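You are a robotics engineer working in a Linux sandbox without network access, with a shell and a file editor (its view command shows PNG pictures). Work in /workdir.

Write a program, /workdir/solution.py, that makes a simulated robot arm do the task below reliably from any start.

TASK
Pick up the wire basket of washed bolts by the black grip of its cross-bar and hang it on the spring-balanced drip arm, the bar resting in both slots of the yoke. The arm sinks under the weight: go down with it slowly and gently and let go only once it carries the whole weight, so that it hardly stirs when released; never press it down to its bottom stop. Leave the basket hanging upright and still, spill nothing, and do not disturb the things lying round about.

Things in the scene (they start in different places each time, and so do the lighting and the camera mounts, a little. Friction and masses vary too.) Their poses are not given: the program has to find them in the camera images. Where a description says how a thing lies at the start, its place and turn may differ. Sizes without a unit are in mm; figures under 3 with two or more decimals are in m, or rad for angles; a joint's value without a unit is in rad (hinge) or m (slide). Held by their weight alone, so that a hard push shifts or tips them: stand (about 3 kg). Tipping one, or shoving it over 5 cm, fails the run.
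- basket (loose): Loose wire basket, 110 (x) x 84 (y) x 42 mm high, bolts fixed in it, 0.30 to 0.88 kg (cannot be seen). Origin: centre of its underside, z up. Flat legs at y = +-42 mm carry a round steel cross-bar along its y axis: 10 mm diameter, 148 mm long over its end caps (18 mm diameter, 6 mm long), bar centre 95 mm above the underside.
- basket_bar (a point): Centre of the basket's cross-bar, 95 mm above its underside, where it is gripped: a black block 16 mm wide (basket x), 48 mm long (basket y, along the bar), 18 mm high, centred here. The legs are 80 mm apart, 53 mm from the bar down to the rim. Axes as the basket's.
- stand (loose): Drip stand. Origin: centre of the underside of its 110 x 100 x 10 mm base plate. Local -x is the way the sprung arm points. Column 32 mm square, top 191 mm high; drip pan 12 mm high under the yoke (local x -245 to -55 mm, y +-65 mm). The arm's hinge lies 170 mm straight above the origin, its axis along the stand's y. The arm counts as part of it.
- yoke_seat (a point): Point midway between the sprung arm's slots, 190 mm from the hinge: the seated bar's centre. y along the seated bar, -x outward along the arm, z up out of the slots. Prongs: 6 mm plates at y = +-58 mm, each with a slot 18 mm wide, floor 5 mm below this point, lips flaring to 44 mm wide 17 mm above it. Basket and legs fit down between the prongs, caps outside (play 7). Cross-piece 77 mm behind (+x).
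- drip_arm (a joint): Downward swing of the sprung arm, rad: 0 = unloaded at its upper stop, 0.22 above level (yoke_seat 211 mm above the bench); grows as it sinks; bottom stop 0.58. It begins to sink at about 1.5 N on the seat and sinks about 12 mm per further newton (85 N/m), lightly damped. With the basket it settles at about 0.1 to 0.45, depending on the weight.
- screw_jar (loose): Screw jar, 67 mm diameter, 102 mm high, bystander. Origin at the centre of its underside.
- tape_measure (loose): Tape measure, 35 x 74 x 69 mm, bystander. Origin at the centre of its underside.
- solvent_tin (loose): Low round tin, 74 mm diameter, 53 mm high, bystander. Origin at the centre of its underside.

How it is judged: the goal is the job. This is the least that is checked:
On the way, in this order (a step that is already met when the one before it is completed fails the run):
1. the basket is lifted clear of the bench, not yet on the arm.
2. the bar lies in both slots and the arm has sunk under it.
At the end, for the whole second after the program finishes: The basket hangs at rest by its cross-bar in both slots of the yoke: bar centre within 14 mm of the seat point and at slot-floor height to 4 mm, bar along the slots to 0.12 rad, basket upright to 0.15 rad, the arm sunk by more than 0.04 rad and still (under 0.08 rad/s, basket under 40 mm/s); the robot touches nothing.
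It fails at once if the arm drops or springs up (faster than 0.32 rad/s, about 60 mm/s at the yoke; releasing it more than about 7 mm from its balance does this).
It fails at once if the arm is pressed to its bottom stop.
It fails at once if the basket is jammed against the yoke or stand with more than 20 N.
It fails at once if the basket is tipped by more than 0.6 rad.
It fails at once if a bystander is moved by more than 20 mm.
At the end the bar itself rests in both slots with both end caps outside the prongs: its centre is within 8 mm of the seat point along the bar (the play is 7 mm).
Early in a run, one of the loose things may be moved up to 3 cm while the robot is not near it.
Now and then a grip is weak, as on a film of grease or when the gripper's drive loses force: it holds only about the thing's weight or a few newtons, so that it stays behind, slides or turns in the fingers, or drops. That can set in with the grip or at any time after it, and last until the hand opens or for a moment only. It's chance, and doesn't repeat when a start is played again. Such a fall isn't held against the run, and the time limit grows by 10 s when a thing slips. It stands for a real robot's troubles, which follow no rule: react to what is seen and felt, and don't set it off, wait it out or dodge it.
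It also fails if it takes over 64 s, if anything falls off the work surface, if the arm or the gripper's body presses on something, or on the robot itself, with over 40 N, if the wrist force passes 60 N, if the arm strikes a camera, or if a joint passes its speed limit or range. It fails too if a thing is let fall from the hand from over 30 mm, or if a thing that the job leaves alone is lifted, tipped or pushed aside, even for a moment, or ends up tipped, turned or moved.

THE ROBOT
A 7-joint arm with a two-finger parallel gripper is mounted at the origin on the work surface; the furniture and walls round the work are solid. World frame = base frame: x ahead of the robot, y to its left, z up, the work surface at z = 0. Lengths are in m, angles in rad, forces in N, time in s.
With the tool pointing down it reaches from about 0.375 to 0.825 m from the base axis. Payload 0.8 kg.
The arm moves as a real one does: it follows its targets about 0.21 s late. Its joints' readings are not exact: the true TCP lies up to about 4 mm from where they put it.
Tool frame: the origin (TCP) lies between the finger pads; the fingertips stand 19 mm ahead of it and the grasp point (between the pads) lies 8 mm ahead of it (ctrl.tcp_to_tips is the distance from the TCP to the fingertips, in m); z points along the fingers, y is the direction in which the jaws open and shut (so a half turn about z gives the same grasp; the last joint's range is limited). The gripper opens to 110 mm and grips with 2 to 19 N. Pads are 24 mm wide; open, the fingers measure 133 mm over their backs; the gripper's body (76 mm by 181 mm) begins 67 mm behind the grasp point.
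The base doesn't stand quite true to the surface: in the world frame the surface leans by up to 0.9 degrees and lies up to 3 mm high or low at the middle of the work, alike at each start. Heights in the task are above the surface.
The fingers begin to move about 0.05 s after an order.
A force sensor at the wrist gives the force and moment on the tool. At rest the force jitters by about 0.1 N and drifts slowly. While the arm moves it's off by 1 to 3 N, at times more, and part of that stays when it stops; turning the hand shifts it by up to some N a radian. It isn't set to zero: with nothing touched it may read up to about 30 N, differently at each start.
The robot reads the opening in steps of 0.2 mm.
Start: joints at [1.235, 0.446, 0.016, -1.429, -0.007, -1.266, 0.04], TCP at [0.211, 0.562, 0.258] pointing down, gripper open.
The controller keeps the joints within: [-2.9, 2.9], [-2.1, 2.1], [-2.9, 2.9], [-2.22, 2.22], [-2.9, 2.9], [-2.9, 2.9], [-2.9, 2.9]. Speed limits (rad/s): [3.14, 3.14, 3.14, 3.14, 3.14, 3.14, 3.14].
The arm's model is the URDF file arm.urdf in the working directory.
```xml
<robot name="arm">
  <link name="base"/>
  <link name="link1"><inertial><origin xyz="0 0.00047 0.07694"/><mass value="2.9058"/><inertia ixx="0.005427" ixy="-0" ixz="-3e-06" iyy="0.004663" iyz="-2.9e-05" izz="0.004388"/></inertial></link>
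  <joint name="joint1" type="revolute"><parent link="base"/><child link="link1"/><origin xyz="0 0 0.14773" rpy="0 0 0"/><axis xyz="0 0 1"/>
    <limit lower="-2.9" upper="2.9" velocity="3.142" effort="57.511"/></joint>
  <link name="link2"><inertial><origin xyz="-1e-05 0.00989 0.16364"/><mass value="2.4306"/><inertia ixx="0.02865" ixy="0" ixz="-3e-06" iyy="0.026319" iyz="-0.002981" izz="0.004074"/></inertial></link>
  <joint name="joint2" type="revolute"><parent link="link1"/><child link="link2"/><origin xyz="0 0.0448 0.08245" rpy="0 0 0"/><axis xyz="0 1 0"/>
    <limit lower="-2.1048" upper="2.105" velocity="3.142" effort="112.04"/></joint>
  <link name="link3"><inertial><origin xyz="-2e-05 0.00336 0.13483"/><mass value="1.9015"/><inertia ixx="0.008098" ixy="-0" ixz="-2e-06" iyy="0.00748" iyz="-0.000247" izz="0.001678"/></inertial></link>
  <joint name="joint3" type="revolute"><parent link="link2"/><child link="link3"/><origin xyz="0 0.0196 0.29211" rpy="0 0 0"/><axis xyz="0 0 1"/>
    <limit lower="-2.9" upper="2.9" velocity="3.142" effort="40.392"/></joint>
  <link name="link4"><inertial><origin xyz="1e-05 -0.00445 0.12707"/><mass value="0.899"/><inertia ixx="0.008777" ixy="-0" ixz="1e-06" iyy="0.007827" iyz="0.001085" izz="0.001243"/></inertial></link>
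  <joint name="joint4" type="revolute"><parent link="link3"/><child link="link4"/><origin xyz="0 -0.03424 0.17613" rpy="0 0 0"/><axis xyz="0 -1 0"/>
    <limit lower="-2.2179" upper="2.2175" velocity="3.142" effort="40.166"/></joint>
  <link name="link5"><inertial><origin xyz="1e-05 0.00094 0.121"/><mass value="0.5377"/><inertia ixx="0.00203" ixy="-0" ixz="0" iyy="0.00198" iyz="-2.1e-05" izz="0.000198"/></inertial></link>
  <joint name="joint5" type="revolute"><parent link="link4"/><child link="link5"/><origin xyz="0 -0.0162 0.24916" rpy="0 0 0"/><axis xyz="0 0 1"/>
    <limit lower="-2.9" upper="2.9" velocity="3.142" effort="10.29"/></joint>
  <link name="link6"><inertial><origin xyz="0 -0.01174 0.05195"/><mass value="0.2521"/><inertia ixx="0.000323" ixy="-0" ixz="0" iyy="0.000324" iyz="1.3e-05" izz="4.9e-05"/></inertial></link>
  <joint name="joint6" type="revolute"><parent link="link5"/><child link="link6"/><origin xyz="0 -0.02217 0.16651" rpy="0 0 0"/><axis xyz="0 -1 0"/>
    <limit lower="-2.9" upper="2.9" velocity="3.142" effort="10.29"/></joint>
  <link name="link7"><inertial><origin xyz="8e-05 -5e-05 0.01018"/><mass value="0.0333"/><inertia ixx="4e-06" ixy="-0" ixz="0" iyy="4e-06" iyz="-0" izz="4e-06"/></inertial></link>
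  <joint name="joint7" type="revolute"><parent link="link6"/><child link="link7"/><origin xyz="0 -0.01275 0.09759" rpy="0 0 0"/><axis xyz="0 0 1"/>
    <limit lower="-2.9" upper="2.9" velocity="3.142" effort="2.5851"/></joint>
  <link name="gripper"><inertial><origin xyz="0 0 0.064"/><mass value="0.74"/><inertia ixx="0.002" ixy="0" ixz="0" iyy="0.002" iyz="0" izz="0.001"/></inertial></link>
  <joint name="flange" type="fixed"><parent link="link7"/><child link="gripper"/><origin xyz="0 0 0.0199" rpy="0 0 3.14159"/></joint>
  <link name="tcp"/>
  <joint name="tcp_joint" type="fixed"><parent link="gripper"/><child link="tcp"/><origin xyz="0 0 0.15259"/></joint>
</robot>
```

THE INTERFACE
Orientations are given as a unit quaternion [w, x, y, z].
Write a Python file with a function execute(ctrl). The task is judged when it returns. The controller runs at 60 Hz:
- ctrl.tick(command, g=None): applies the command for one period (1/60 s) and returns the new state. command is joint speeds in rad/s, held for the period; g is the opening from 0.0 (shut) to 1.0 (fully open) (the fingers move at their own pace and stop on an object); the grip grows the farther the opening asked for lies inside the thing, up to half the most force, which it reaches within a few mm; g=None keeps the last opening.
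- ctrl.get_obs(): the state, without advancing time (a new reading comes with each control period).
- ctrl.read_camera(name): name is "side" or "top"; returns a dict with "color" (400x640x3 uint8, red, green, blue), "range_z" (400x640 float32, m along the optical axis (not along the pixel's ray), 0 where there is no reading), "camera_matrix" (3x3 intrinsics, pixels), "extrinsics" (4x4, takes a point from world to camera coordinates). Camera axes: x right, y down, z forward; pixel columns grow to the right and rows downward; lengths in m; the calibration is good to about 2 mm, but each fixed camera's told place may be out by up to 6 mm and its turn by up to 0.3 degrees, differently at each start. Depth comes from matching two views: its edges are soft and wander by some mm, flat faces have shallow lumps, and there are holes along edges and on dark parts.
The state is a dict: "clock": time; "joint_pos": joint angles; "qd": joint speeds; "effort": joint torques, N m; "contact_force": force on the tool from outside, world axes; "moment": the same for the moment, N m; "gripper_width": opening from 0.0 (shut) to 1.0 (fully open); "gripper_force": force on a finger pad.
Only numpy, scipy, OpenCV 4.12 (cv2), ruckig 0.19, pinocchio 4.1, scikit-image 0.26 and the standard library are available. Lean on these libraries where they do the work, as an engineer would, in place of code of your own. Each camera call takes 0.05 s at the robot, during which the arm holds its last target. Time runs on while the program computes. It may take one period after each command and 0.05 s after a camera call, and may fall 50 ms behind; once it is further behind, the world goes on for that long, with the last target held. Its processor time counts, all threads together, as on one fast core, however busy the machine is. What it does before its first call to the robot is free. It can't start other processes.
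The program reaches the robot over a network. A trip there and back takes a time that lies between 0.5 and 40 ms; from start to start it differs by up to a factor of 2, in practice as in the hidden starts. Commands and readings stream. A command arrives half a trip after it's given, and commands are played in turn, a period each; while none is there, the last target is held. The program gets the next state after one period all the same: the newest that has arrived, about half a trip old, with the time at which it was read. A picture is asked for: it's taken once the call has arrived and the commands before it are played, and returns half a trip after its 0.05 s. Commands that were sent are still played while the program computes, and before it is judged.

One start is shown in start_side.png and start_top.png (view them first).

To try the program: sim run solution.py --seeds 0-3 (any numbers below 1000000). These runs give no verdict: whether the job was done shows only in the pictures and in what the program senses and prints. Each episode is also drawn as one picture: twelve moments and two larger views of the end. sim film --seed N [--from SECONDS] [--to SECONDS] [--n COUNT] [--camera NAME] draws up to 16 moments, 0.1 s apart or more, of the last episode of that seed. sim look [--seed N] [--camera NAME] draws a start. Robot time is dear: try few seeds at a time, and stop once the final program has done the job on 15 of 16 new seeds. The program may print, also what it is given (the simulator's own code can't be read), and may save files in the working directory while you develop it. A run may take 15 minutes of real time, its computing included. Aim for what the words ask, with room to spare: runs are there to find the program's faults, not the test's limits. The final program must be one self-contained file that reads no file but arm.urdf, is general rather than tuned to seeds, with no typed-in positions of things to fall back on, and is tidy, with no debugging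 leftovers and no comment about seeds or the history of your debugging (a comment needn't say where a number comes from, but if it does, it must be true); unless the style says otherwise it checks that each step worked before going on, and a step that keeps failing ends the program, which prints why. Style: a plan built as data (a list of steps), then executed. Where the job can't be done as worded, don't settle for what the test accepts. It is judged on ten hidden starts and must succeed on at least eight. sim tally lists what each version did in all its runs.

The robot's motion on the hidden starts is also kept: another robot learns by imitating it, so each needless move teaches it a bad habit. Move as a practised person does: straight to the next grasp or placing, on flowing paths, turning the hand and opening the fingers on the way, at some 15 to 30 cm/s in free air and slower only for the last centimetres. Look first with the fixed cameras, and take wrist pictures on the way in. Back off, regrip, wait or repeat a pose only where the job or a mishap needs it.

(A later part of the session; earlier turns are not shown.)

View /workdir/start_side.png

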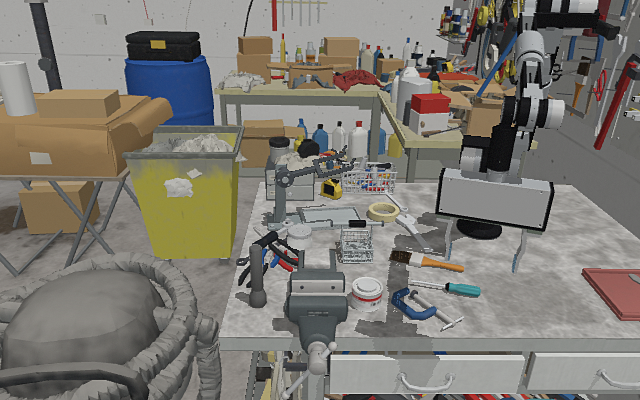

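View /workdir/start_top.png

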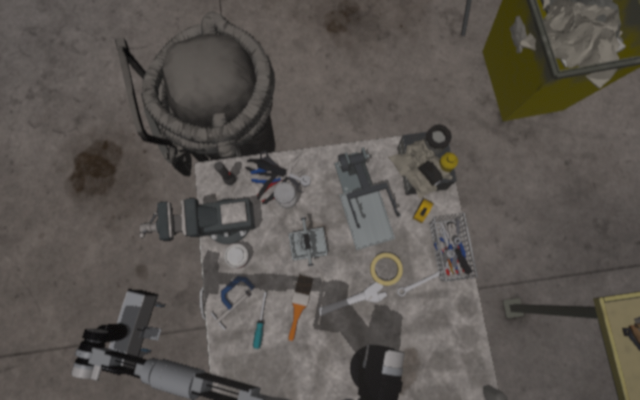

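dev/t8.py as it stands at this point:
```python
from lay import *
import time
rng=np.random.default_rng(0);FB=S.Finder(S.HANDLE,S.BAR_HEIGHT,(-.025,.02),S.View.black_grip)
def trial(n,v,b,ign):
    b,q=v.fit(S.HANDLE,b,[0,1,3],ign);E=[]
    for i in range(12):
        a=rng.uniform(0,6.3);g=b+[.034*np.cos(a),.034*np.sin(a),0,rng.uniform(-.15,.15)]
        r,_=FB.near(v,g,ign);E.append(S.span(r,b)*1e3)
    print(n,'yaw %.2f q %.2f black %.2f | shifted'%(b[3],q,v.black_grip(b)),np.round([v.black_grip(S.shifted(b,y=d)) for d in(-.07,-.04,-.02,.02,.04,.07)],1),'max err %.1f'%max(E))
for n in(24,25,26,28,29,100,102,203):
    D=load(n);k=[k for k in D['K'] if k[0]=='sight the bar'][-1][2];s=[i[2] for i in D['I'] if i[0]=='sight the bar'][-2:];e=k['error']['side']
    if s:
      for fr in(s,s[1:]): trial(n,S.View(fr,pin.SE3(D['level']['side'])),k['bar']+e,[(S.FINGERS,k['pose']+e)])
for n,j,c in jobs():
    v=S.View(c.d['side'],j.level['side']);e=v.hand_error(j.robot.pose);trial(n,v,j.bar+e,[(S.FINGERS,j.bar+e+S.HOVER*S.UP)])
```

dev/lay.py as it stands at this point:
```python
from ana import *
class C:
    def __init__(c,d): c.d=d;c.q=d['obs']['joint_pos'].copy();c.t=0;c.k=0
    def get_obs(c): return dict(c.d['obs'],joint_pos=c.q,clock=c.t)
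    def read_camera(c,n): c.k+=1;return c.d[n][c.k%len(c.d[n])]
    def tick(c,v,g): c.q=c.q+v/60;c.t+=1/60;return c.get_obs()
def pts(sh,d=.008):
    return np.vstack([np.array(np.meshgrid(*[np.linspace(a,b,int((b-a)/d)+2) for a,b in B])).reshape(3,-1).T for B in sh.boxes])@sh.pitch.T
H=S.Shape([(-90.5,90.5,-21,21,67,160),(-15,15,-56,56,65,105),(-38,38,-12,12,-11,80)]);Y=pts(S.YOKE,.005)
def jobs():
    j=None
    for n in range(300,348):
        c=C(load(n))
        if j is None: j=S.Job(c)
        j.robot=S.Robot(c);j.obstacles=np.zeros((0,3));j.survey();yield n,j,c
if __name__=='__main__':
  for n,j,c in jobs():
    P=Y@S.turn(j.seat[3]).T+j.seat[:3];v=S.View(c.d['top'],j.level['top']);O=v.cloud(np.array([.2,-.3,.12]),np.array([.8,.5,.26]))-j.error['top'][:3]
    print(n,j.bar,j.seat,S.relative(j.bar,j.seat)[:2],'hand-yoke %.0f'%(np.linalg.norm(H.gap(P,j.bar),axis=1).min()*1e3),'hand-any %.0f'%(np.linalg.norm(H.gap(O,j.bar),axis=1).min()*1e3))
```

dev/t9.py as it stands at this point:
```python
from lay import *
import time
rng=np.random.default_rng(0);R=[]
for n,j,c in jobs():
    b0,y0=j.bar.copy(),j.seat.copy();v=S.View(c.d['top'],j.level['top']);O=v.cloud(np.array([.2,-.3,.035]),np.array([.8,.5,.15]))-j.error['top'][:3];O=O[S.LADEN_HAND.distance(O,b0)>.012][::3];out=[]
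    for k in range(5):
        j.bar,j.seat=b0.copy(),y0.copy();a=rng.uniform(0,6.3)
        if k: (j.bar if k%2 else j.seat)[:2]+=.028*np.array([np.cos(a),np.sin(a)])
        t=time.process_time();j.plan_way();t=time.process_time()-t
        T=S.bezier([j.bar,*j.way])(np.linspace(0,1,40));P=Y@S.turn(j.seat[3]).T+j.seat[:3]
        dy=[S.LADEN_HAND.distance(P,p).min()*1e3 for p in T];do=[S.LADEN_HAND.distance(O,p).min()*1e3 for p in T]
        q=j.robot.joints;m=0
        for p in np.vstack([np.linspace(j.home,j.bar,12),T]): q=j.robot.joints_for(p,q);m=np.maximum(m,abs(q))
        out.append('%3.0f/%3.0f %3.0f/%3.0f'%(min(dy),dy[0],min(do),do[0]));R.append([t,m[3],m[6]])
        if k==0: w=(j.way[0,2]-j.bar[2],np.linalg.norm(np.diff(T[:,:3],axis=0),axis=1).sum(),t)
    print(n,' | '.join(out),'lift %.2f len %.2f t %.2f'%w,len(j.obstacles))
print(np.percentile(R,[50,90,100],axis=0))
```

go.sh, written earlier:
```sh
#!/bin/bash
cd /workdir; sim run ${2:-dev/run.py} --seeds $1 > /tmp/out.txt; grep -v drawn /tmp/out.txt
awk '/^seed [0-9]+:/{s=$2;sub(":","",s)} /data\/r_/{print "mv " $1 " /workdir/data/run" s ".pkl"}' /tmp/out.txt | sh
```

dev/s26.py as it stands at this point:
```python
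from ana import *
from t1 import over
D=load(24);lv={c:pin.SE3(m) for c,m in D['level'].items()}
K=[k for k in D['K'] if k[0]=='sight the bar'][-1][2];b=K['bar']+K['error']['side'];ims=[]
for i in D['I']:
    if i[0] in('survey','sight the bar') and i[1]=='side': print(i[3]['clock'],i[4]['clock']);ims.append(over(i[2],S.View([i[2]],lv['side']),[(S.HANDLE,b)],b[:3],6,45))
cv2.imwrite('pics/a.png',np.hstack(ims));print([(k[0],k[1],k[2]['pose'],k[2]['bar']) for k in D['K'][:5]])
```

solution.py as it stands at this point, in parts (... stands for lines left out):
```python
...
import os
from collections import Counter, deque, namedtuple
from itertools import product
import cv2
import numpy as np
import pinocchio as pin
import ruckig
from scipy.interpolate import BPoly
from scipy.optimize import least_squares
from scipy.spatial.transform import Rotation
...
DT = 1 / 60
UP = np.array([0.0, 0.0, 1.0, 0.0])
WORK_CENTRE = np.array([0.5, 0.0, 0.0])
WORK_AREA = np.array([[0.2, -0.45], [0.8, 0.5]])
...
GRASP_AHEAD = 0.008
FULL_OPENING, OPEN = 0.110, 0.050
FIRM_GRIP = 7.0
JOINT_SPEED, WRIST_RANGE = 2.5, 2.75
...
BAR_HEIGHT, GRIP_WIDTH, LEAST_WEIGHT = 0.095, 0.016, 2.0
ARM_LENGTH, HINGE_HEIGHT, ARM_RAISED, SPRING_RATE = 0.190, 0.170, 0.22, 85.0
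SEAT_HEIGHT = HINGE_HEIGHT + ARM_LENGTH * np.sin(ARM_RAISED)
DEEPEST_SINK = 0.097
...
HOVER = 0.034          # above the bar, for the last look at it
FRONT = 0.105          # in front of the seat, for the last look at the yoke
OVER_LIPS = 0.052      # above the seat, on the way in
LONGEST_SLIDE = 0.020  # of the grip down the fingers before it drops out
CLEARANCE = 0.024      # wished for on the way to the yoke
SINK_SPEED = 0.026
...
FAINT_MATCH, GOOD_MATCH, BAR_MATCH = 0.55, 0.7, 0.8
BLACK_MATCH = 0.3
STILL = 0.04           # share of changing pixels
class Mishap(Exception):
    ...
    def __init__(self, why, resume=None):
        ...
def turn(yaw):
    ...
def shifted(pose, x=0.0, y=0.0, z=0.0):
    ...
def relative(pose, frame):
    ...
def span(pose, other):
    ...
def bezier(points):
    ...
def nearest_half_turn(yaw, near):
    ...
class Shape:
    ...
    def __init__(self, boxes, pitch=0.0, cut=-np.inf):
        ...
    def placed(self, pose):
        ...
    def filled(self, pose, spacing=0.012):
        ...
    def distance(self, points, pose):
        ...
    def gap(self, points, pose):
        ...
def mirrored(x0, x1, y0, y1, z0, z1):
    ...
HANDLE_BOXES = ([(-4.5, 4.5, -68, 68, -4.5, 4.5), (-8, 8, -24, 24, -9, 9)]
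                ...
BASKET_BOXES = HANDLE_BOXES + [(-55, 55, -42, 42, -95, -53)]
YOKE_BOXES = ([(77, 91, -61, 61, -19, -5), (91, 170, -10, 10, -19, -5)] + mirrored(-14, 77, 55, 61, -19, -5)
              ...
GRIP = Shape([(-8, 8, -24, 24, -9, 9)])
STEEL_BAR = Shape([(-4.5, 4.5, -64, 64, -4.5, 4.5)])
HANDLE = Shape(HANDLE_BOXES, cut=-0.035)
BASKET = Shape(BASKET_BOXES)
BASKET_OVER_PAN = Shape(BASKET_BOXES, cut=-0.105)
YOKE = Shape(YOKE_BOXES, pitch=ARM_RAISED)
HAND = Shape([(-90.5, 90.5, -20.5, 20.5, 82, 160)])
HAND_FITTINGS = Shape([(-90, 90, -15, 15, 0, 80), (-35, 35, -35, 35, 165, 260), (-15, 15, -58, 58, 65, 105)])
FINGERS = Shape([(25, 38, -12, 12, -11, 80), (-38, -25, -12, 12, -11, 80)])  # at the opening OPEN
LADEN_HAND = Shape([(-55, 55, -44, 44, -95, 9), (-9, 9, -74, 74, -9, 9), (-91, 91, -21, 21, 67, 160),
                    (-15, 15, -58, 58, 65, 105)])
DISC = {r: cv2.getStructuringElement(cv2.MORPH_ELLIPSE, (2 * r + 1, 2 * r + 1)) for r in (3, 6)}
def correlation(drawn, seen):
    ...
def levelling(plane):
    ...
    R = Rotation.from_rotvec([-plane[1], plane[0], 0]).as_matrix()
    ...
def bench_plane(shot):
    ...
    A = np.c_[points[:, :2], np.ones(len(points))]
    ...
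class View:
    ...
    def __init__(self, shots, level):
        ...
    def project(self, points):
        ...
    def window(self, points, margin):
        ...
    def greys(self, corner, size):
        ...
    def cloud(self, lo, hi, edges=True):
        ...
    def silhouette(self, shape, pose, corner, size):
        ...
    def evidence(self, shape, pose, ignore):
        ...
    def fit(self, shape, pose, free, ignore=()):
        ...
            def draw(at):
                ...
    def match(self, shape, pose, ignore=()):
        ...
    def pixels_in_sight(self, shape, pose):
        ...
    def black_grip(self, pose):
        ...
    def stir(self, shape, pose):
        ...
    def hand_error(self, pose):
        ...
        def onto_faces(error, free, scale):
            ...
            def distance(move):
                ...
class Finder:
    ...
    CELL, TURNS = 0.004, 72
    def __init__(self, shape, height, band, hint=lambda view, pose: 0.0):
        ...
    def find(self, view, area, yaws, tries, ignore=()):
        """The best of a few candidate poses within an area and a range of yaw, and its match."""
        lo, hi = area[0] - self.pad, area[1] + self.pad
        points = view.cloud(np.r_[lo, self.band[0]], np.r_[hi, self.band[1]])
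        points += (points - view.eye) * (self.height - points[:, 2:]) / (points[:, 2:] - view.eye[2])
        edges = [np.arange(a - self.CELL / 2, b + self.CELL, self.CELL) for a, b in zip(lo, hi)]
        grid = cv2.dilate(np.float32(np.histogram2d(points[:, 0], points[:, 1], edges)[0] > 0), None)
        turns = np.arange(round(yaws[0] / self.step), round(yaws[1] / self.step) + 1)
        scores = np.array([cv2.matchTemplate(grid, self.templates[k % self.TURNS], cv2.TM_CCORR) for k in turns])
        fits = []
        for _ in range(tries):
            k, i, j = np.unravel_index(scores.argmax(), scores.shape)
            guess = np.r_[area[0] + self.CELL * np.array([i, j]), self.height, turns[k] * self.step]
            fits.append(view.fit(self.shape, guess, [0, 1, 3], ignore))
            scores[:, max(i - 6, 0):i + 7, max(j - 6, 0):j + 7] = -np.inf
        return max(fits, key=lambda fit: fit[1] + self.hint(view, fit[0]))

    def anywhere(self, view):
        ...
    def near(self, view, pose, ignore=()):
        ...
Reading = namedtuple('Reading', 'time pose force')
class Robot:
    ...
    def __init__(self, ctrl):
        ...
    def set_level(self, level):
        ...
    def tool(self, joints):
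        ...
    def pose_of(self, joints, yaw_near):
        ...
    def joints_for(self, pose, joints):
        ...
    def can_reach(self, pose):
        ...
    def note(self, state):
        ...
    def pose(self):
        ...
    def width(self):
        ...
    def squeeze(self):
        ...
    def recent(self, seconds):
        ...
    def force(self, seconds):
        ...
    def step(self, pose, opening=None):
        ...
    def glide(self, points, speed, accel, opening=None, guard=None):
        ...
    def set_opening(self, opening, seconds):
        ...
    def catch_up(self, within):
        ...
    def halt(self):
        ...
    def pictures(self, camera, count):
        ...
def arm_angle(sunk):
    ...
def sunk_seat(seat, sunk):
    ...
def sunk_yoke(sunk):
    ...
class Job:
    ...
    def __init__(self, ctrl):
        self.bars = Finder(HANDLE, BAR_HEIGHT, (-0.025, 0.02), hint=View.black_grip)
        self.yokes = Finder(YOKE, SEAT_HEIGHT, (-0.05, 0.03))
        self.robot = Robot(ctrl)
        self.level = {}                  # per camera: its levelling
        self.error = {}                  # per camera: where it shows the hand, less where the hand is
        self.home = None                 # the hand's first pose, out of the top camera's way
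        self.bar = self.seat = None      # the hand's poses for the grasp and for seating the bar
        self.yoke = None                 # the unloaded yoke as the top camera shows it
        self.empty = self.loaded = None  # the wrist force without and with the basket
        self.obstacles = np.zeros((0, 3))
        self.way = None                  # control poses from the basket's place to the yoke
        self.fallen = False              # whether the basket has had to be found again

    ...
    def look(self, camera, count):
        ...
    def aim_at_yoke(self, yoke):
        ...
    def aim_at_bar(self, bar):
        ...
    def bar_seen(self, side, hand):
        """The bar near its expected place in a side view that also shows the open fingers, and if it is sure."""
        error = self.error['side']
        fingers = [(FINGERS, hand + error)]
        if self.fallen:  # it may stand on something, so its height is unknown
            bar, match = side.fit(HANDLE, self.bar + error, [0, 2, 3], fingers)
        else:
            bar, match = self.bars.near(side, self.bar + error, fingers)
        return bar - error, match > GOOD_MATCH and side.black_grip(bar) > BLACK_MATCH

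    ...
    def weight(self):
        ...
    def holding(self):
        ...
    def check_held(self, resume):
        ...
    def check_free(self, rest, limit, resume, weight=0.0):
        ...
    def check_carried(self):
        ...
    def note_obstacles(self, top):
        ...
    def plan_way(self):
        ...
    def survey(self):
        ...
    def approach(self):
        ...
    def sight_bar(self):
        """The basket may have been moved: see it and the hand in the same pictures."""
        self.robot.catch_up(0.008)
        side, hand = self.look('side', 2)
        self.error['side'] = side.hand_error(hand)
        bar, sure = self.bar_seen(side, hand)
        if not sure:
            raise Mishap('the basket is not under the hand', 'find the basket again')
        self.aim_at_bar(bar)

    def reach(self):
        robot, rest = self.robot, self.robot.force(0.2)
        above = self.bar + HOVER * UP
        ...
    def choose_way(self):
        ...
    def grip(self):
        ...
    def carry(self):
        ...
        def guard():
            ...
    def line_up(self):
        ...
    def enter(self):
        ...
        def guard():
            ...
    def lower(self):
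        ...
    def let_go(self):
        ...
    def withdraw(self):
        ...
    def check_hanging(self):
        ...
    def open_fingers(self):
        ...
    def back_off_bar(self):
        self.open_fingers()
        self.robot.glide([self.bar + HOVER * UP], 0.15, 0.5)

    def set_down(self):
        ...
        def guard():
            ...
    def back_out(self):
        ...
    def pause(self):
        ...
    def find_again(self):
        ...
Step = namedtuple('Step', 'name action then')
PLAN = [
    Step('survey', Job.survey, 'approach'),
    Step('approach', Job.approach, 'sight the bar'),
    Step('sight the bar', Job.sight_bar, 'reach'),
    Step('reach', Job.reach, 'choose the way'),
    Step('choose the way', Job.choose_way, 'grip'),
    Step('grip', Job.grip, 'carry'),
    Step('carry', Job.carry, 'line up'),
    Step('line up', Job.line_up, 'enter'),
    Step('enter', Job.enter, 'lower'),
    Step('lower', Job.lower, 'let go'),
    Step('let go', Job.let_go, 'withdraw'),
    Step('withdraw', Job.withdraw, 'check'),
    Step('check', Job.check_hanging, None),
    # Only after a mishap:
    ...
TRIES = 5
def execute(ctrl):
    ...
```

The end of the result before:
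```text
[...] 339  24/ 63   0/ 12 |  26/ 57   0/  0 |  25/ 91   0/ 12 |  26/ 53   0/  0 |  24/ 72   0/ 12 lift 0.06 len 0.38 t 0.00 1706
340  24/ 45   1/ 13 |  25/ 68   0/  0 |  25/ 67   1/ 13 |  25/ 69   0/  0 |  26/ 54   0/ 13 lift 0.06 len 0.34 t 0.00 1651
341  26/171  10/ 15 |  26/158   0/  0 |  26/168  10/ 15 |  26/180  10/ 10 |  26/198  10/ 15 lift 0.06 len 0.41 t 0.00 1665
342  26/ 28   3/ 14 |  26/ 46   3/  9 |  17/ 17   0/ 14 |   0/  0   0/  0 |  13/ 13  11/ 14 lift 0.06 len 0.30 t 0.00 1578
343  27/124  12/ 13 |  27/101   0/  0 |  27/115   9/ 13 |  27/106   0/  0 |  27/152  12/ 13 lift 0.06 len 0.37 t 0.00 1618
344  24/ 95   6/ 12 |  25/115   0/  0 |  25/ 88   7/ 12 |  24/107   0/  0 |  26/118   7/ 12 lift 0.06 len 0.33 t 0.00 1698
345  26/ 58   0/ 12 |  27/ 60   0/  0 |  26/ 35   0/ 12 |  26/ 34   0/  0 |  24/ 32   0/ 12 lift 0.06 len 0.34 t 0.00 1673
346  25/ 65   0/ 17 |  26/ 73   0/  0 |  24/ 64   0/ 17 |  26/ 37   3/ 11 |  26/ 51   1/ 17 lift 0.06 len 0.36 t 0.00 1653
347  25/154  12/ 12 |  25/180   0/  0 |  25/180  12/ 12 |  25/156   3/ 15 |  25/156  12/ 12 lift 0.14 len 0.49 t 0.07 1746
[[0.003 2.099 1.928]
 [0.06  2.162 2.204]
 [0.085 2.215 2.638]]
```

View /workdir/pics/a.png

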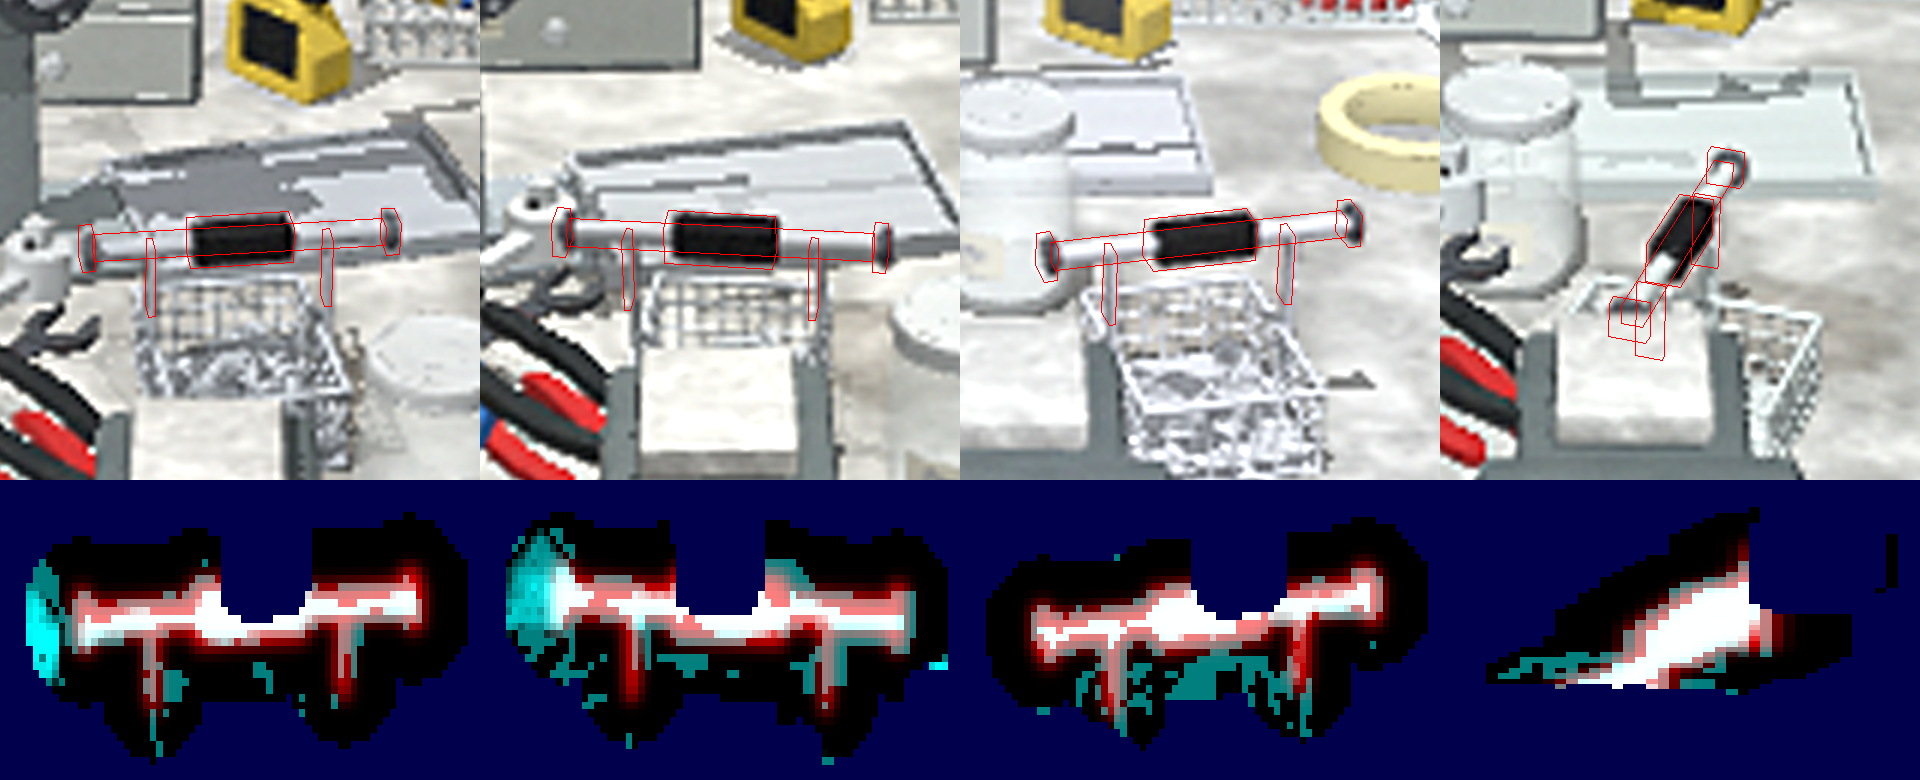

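```bash
cd /workdir; python3 - <<'E'
s=open('solution.py').read()
def rep(a,b):
    global s
    assert s.count(a)==1,(s.count(a),a); s=s.replace(a,b)
rep("match > GOOD_MATCH and side.black_grip","match > FAINT_MATCH and side.black_grip")
rep("        return max(fits, key=lambda fit: fit[1] + self.hint(view, fit[0]))\n","        best, _ = max(fits, key=lambda fit: fit[1] + self.hint(view, fit[0]))\n        return view.fit(self.shape, best, [0, 1, 3], ignore)\n")
rep("""        if not sure:
            raise Mishap('the basket is not under the hand', 'find the basket again')
        self.aim_at_bar(bar)
""","""        if sure:
            self.aim_at_bar(bar)
        elif not self.found_again:
            raise Mishap('the basket is not under the hand', 'find the basket again')
""")
s=s.replace("self.fallen = False              # whether the basket has had to be found again","self.found_again = False         # whether the basket's place comes from a search after a mishap").replace("self.fallen","self.found_again")
rep("        self.found_again = True\n","        self.found_again = True\n")
rep("""        self.open_fingers()
        self.robot.glide([self.bar + HOVER""","""        self.found_again = False
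        self.open_fingers()
        self.robot.glide([self.bar + HOVER""")
open('solution.py','w').write(s)
E
python3 dev/t8.py | awk '{print $NF}' | sort -n | tail -3
cat > dev/t9.py <<'E'
from lay import *
ims=[];out=[]
for n,j,c in jobs():
    j.plan_way();T=S.bezier([j.bar,*j.way])(np.linspace(0,1,40));P=Y@S.turn(j.seat[3]).T+j.seat[:3]
    do=[S.LADEN_HAND.distance(j.obstacles,p).min()*1e3 for p in T];out.append('%d:%.0f/%.0f'%(n,min(do),do[0]))
    if n in(301,309,311,318,322,326,328,347,305,306,331,335):
        im=np.full((450,480,3),255,'u1');uv=lambda p:np.int32(np.c_[(.35-p[:,1])*900,(.72-p[:,0])*900])
        for p,o in zip(uv(j.obstacles),j.obstacles): cv2.circle(im,tuple(p),3,(0,int(255-o[2]*1600),255),-1)
        for p in uv(P): cv2.circle(im,tuple(p),1,(0,0,0),-1)
        for p in T[::4]:
            for B in S.LADEN_HAND.placed(p)[:2]: cv2.polylines(im,[cv2.convexHull(uv(B))],1,(255,0,0) if p[2]-.095<.11 else (200,220,200))
        cv2.putText(im,str(n),(5,15),0,.5,(0,0,0));ims.append(im)
print(*out);cv2.imwrite('pics/a.png',np.vstack([np.hstack(ims[i:i+4]) for i in(0,4,8)]))
E
python3 dev/t9.py
```

View /workdir/pics/a.png

```text
5.2
5.6
12.9
300:22/22 301:17/17 302:29/29 303:57/57 304:59/59 305:31/31 306:16/16 307:50/50 308:32/32 309:21/28 310:69/69 311:25/28 312:36/36 313:40/40 314:23/23 315:21/21 316:66/66 317:41/41 318:18/18 319:39/39 320:33/33 321:51/51 322:24/30 323:41/41 324:44/44 325:30/30 326:32/32 327:27/31 328:19/19 329:34/34 330:32/32 331:58/58 332:33/33 333:32/32 334:32/32 335:51/51 336:56/56 337:28/28 338:63/63 339:44/44 340:58/58 341:73/73 342:39/39 343:31/31 344:48/48 345:55/55 346:23/23 347:17/17
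```

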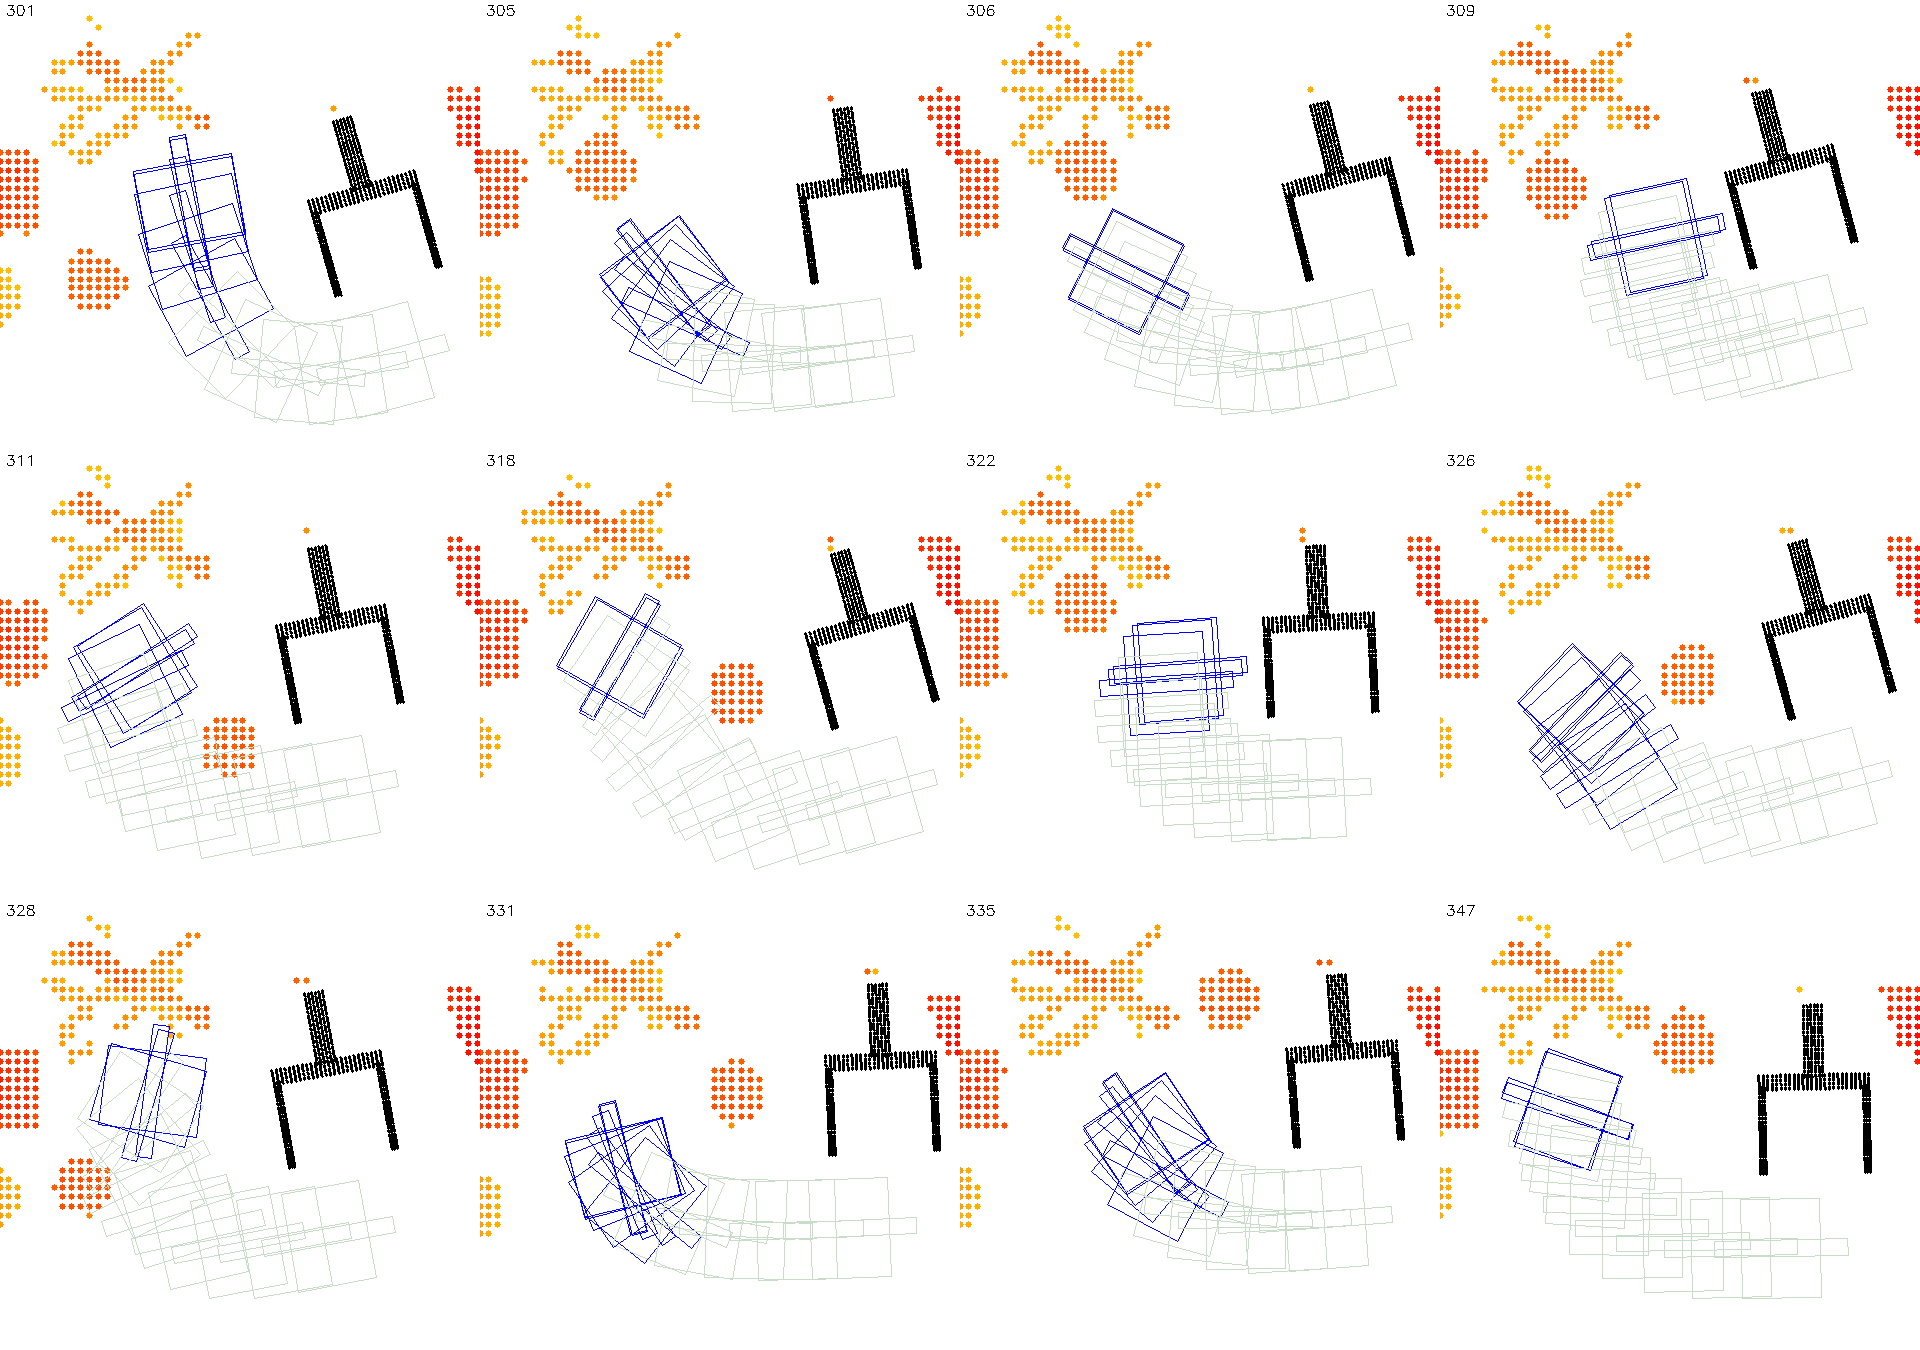

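```bash
cd /workdir; cat > dev/t11.py <<'E'
from lay import *
for n,j,c in jobs():
  if n in(328,311):
    v=S.View(c.d['side'],j.level['side']);e=v.hand_error(j.robot.pose);ign=[(S.FINGERS,j.bar+e+S.HOVER*S.UP)];b,q=v.fit(S.HANDLE,j.bar+e,[0,1,3],ign)
    print([(d,round(v.match(S.HANDLE,S.shifted(b,y=d*1e-3),ign),2),round(v.black_grip(S.shifted(b,y=d*1e-3)),2)) for d in range(-16,17,4)])
    for a in np.arange(0,6.2,.6):
        r,q=j.bars.near(v,b+[.03*np.cos(a),.03*np.sin(a),0,0],ign);print(S.relative(r,b)*1e3,round(r[3]-b[3],2),round(q,2),round(v.black_grip(r),2))
E
python3 dev/t11.py
```

```text
[(-16, 0.65, 0.46), (-12, 0.71, 0.55), (-8, 0.78, 0.64), (-4, 0.84, 0.72), (0, 0.86, 0.73), (4, 0.85, 0.64), (8, 0.81, 0.47), (12, 0.76, 0.3), (16, 0.7, 0.13)]
[-3.199 -4.301 -3.77 ] 0.01 0.88 0.73
[-3.219 -4.316 -3.77 ] 0.01 0.88 0.73
[-3.279 -4.409 -3.77 ] 0.01 0.88 0.73
[-3.165 -4.164 -3.77 ] 0.01 0.88 0.73
[-3.254 -4.333 -3.77 ] 0.01 0.88 0.73
[-3.162 -4.259 -3.77 ] 0.01 0.88 0.73
[-3.214 -4.317 -3.77 ] 0.01 0.88 0.73
[-3.176 -4.234 -3.77 ] 0.01 0.88 0.73
[-3.195 -4.323 -3.77 ] 0.01 0.88 0.73
[-3.194 -4.254 -3.77 ] 0.01 0.88 0.73
[-3.226 -4.321 -3.77 ] 0.01 0.88 0.73
[(-16, 0.61, 0.25), (-12, 0.63, 0.37), (-8, 0.65, 0.5), (-4, 0.68, 0.66), (0, 0.71, 0.8), (4, 0.72, 0.84), (8, 0.66, 0.75), (12, 0.61, 0.6), (16, 0.59, 0.47)]
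[-1.71  -8.84  -1.292] 0.02 0.64 0.48
[-2.36  -0.309 -1.292] -0.0 0.7 0.81
[-2.383 -0.282 -1.292] -0.0 0.7 0.81
[-2.38  -0.225 -1.292] -0.0 0.7 0.81
[-2.344 -0.157 -1.292] -0.0 0.71 0.81
[-2.318 -0.175 -1.292] -0.0 0.72 0.81
[-2.335 -0.229 -1.292] -0.0 0.7 0.8
[-2.421 -0.194 -1.292] -0.0 0.7 0.8
[-2.315 -0.271 -1.292] -0.0 0.7 0.81
[-2.296 -0.154 -1.292] -0.0 0.7 0.8
[-1.973 -5.835 -1.292] 0.01 0.65 0.59
```

```bash
cd /workdir; python3 - <<'E'
s=open('solution.py').read()
a="        return view.fit(self.shape, best, [0, 1, 3], ignore)\n"
s=s.replace(a,"""        best = max((shifted(best, y=slide) for slide in (0, -0.007, 0.007, -0.014, 0.014)),
                   key=lambda pose: view.match(self.shape, pose, ignore) + self.hint(view, pose))
"""+a)
open('solution.py','w').write(s)
E
python3 dev/t11.py | tail -11 | cut -c1-30 | sort | uniq | tr '\n' ' '; python3 dev/t8.py | awk '{print $NF}' | sort -n | tail -3
mkdir -p data/keep; cp data/run3[0-4][0-9].pkl data/keep/
for s in 203 311 328 324 347 322; do dev/go.sh $s | grep -v "data/\|printed\|end \|1 run"; done; python3 dev/fin.py 203 311 328 324 347 322;  cp pics/a.png pics/b.png
```

View /workdir/pics/b.png

```text
[-2.268 -0.043 -1.292] 0.0 0.7 [-2.296 -0.154 -1.292] -0.0 0. [-2.302 -0.165 -1.292] -0.0 0. [-2.315 -0.271 -1.292] -0.0 0. [-2.318 -0.175 -1.292] -0.0 0. [-2.328 -0.286 -1.292] 0.0 0.7 [-2.335 -0.229 -1.292] -0.0 0. [-2.344 -0.157 -1.292] -0.0 0. [-2.36  -0.309 -1.292] -0.0 0. [-2.378 -0.025 -1.292] -0.01 0 [-2.383 -0.282 -1.292] -0.0 0. 5.0
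5.2
5.6
seed 203: ran (26.18 s, 0.69 s of it while the program computed)
  peaks (forces smoothed over 0.04 s; joint_speed as a share of its limit): {'wrist_N': 6.57, 'joint_speed': 0.32}
    6.1 s, carry: the basket slipped out of the fingers
    The arm has sunk 47 mm; of 5.8 N the hand bears 0.08 N.
    The basket hangs on the drip arm.
seed 311: ran (22.15 s, 0.59 s of it while the program computed)
  peaks (forces smoothed over 0.04 s; joint_speed as a share of its limit): {'wrist_N': 6.88, 'joint_speed': 0.37}
    The arm has sunk 52 mm; of 6.2 N the hand bears 0.18 N.
    The basket hangs on the drip arm.
seed 328: ran (23.11 s, 0.6 s of it while the program computed)
  peaks (forces smoothed over 0.04 s; joint_speed as a share of its limit): {'wrist_N': 8.53, 'joint_speed': 0.51}
    The arm has sunk 66 mm; of 7.4 N the hand bears 0.10 N.
    The basket hangs on the drip arm.
seed 324: ran (20.78 s, 0.48 s of it while the program computed)
  peaks (forces smoothed over 0.04 s; joint_speed as a share of its limit): {'wrist_N': 5.02, 'joint_speed': 0.55}
    The arm has sunk 32 mm; of 4.3 N the hand bears 0.10 N.
    The basket hangs on the drip arm.
seed 347: ran (22.52 s, 0.62 s of it while the program computed)
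  peaks (forces smoothed over 0.04 s; joint_speed as a share of its limit): {'wrist_N': 7.52, 'joint_speed': 0.26}
    The arm has sunk 58 mm; of 6.8 N the hand bears 0.14 N.
    The basket hangs on the drip arm.
seed 322: ran (21.44 s, 0.52 s of it while the program computed)
  peaks (forces smoothed over 0.04 s; joint_speed as a share of its limit): {'wrist_N': 5.43, 'joint_speed': 0.28}
    The arm has sunk 37 mm; of 4.5 N the hand bears 0.15 N.
    The basket hangs on the drip arm.
203 off depth [1.3 1.3] colour [0.3 0.8] q 0.91 swing pp um [17.9  9.8] Fz held-free -0.11 empty-free -0.01 W 5.8 arm 0.24 mishaps 7 
     dtop [-1.5  6.6  1.1] dside [-7.9 -3.6  1.1] end 21.3
311 off depth [ 1.6 -2.1] colour [-1.4 -0.6] q 0.90 swing pp um [10.9  4.9] Fz held-free 0.09 empty-free 0.18 W 6.2 arm 0.28 mishaps 1 
     dtop [5.5 3.9 3.8] dside [-2.3 -6.4  5.5] end 17.4
328 off depth [0.8 0.5] colour [-0.2 -1.5] q 0.88 swing pp um [15.6 13.3] Fz held-free -0.08 empty-free 0.00 W 7.4 arm 0.34 mishaps 1 
     dtop [-5.2 -1.3 -5.6] dside [ 1.9  0.4 -5.8] end 18.4
324 off depth [-0.2 -0.3] colour [-4.2 -1.3] q 0.91 swing pp um [18.3 14.2] Fz held-free -0.04 empty-free 0.01 W 4.3 arm 0.16 mishaps 1 
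     dtop [3.1 2.4 0.8] dside [-0.6 -0.4 -0.2] end 16.1
347 off depth [0.7 0.7] colour [-2.3  0.7] q 0.90 swing pp um [13.6 11.5] Fz held-free -0.00 empty-free 0.04 W 6.8 arm 0.30 mishaps 1 
     dtop [-5.6  0.1  2.1] dside [ 1.  -1.8  2.1] end 17.9
322 off depth [-1.4 -0.2] colour [-2.4 -1.2] q 0.91 swing pp um [21.8 11.9] Fz held-free -0.02 empty-free 0.12 W 4.5 arm 0.18 mishaps 1 
     dtop [-0.4 -6.   5.2] dside [-0.4 -1.1  4.2] end 16.6
```

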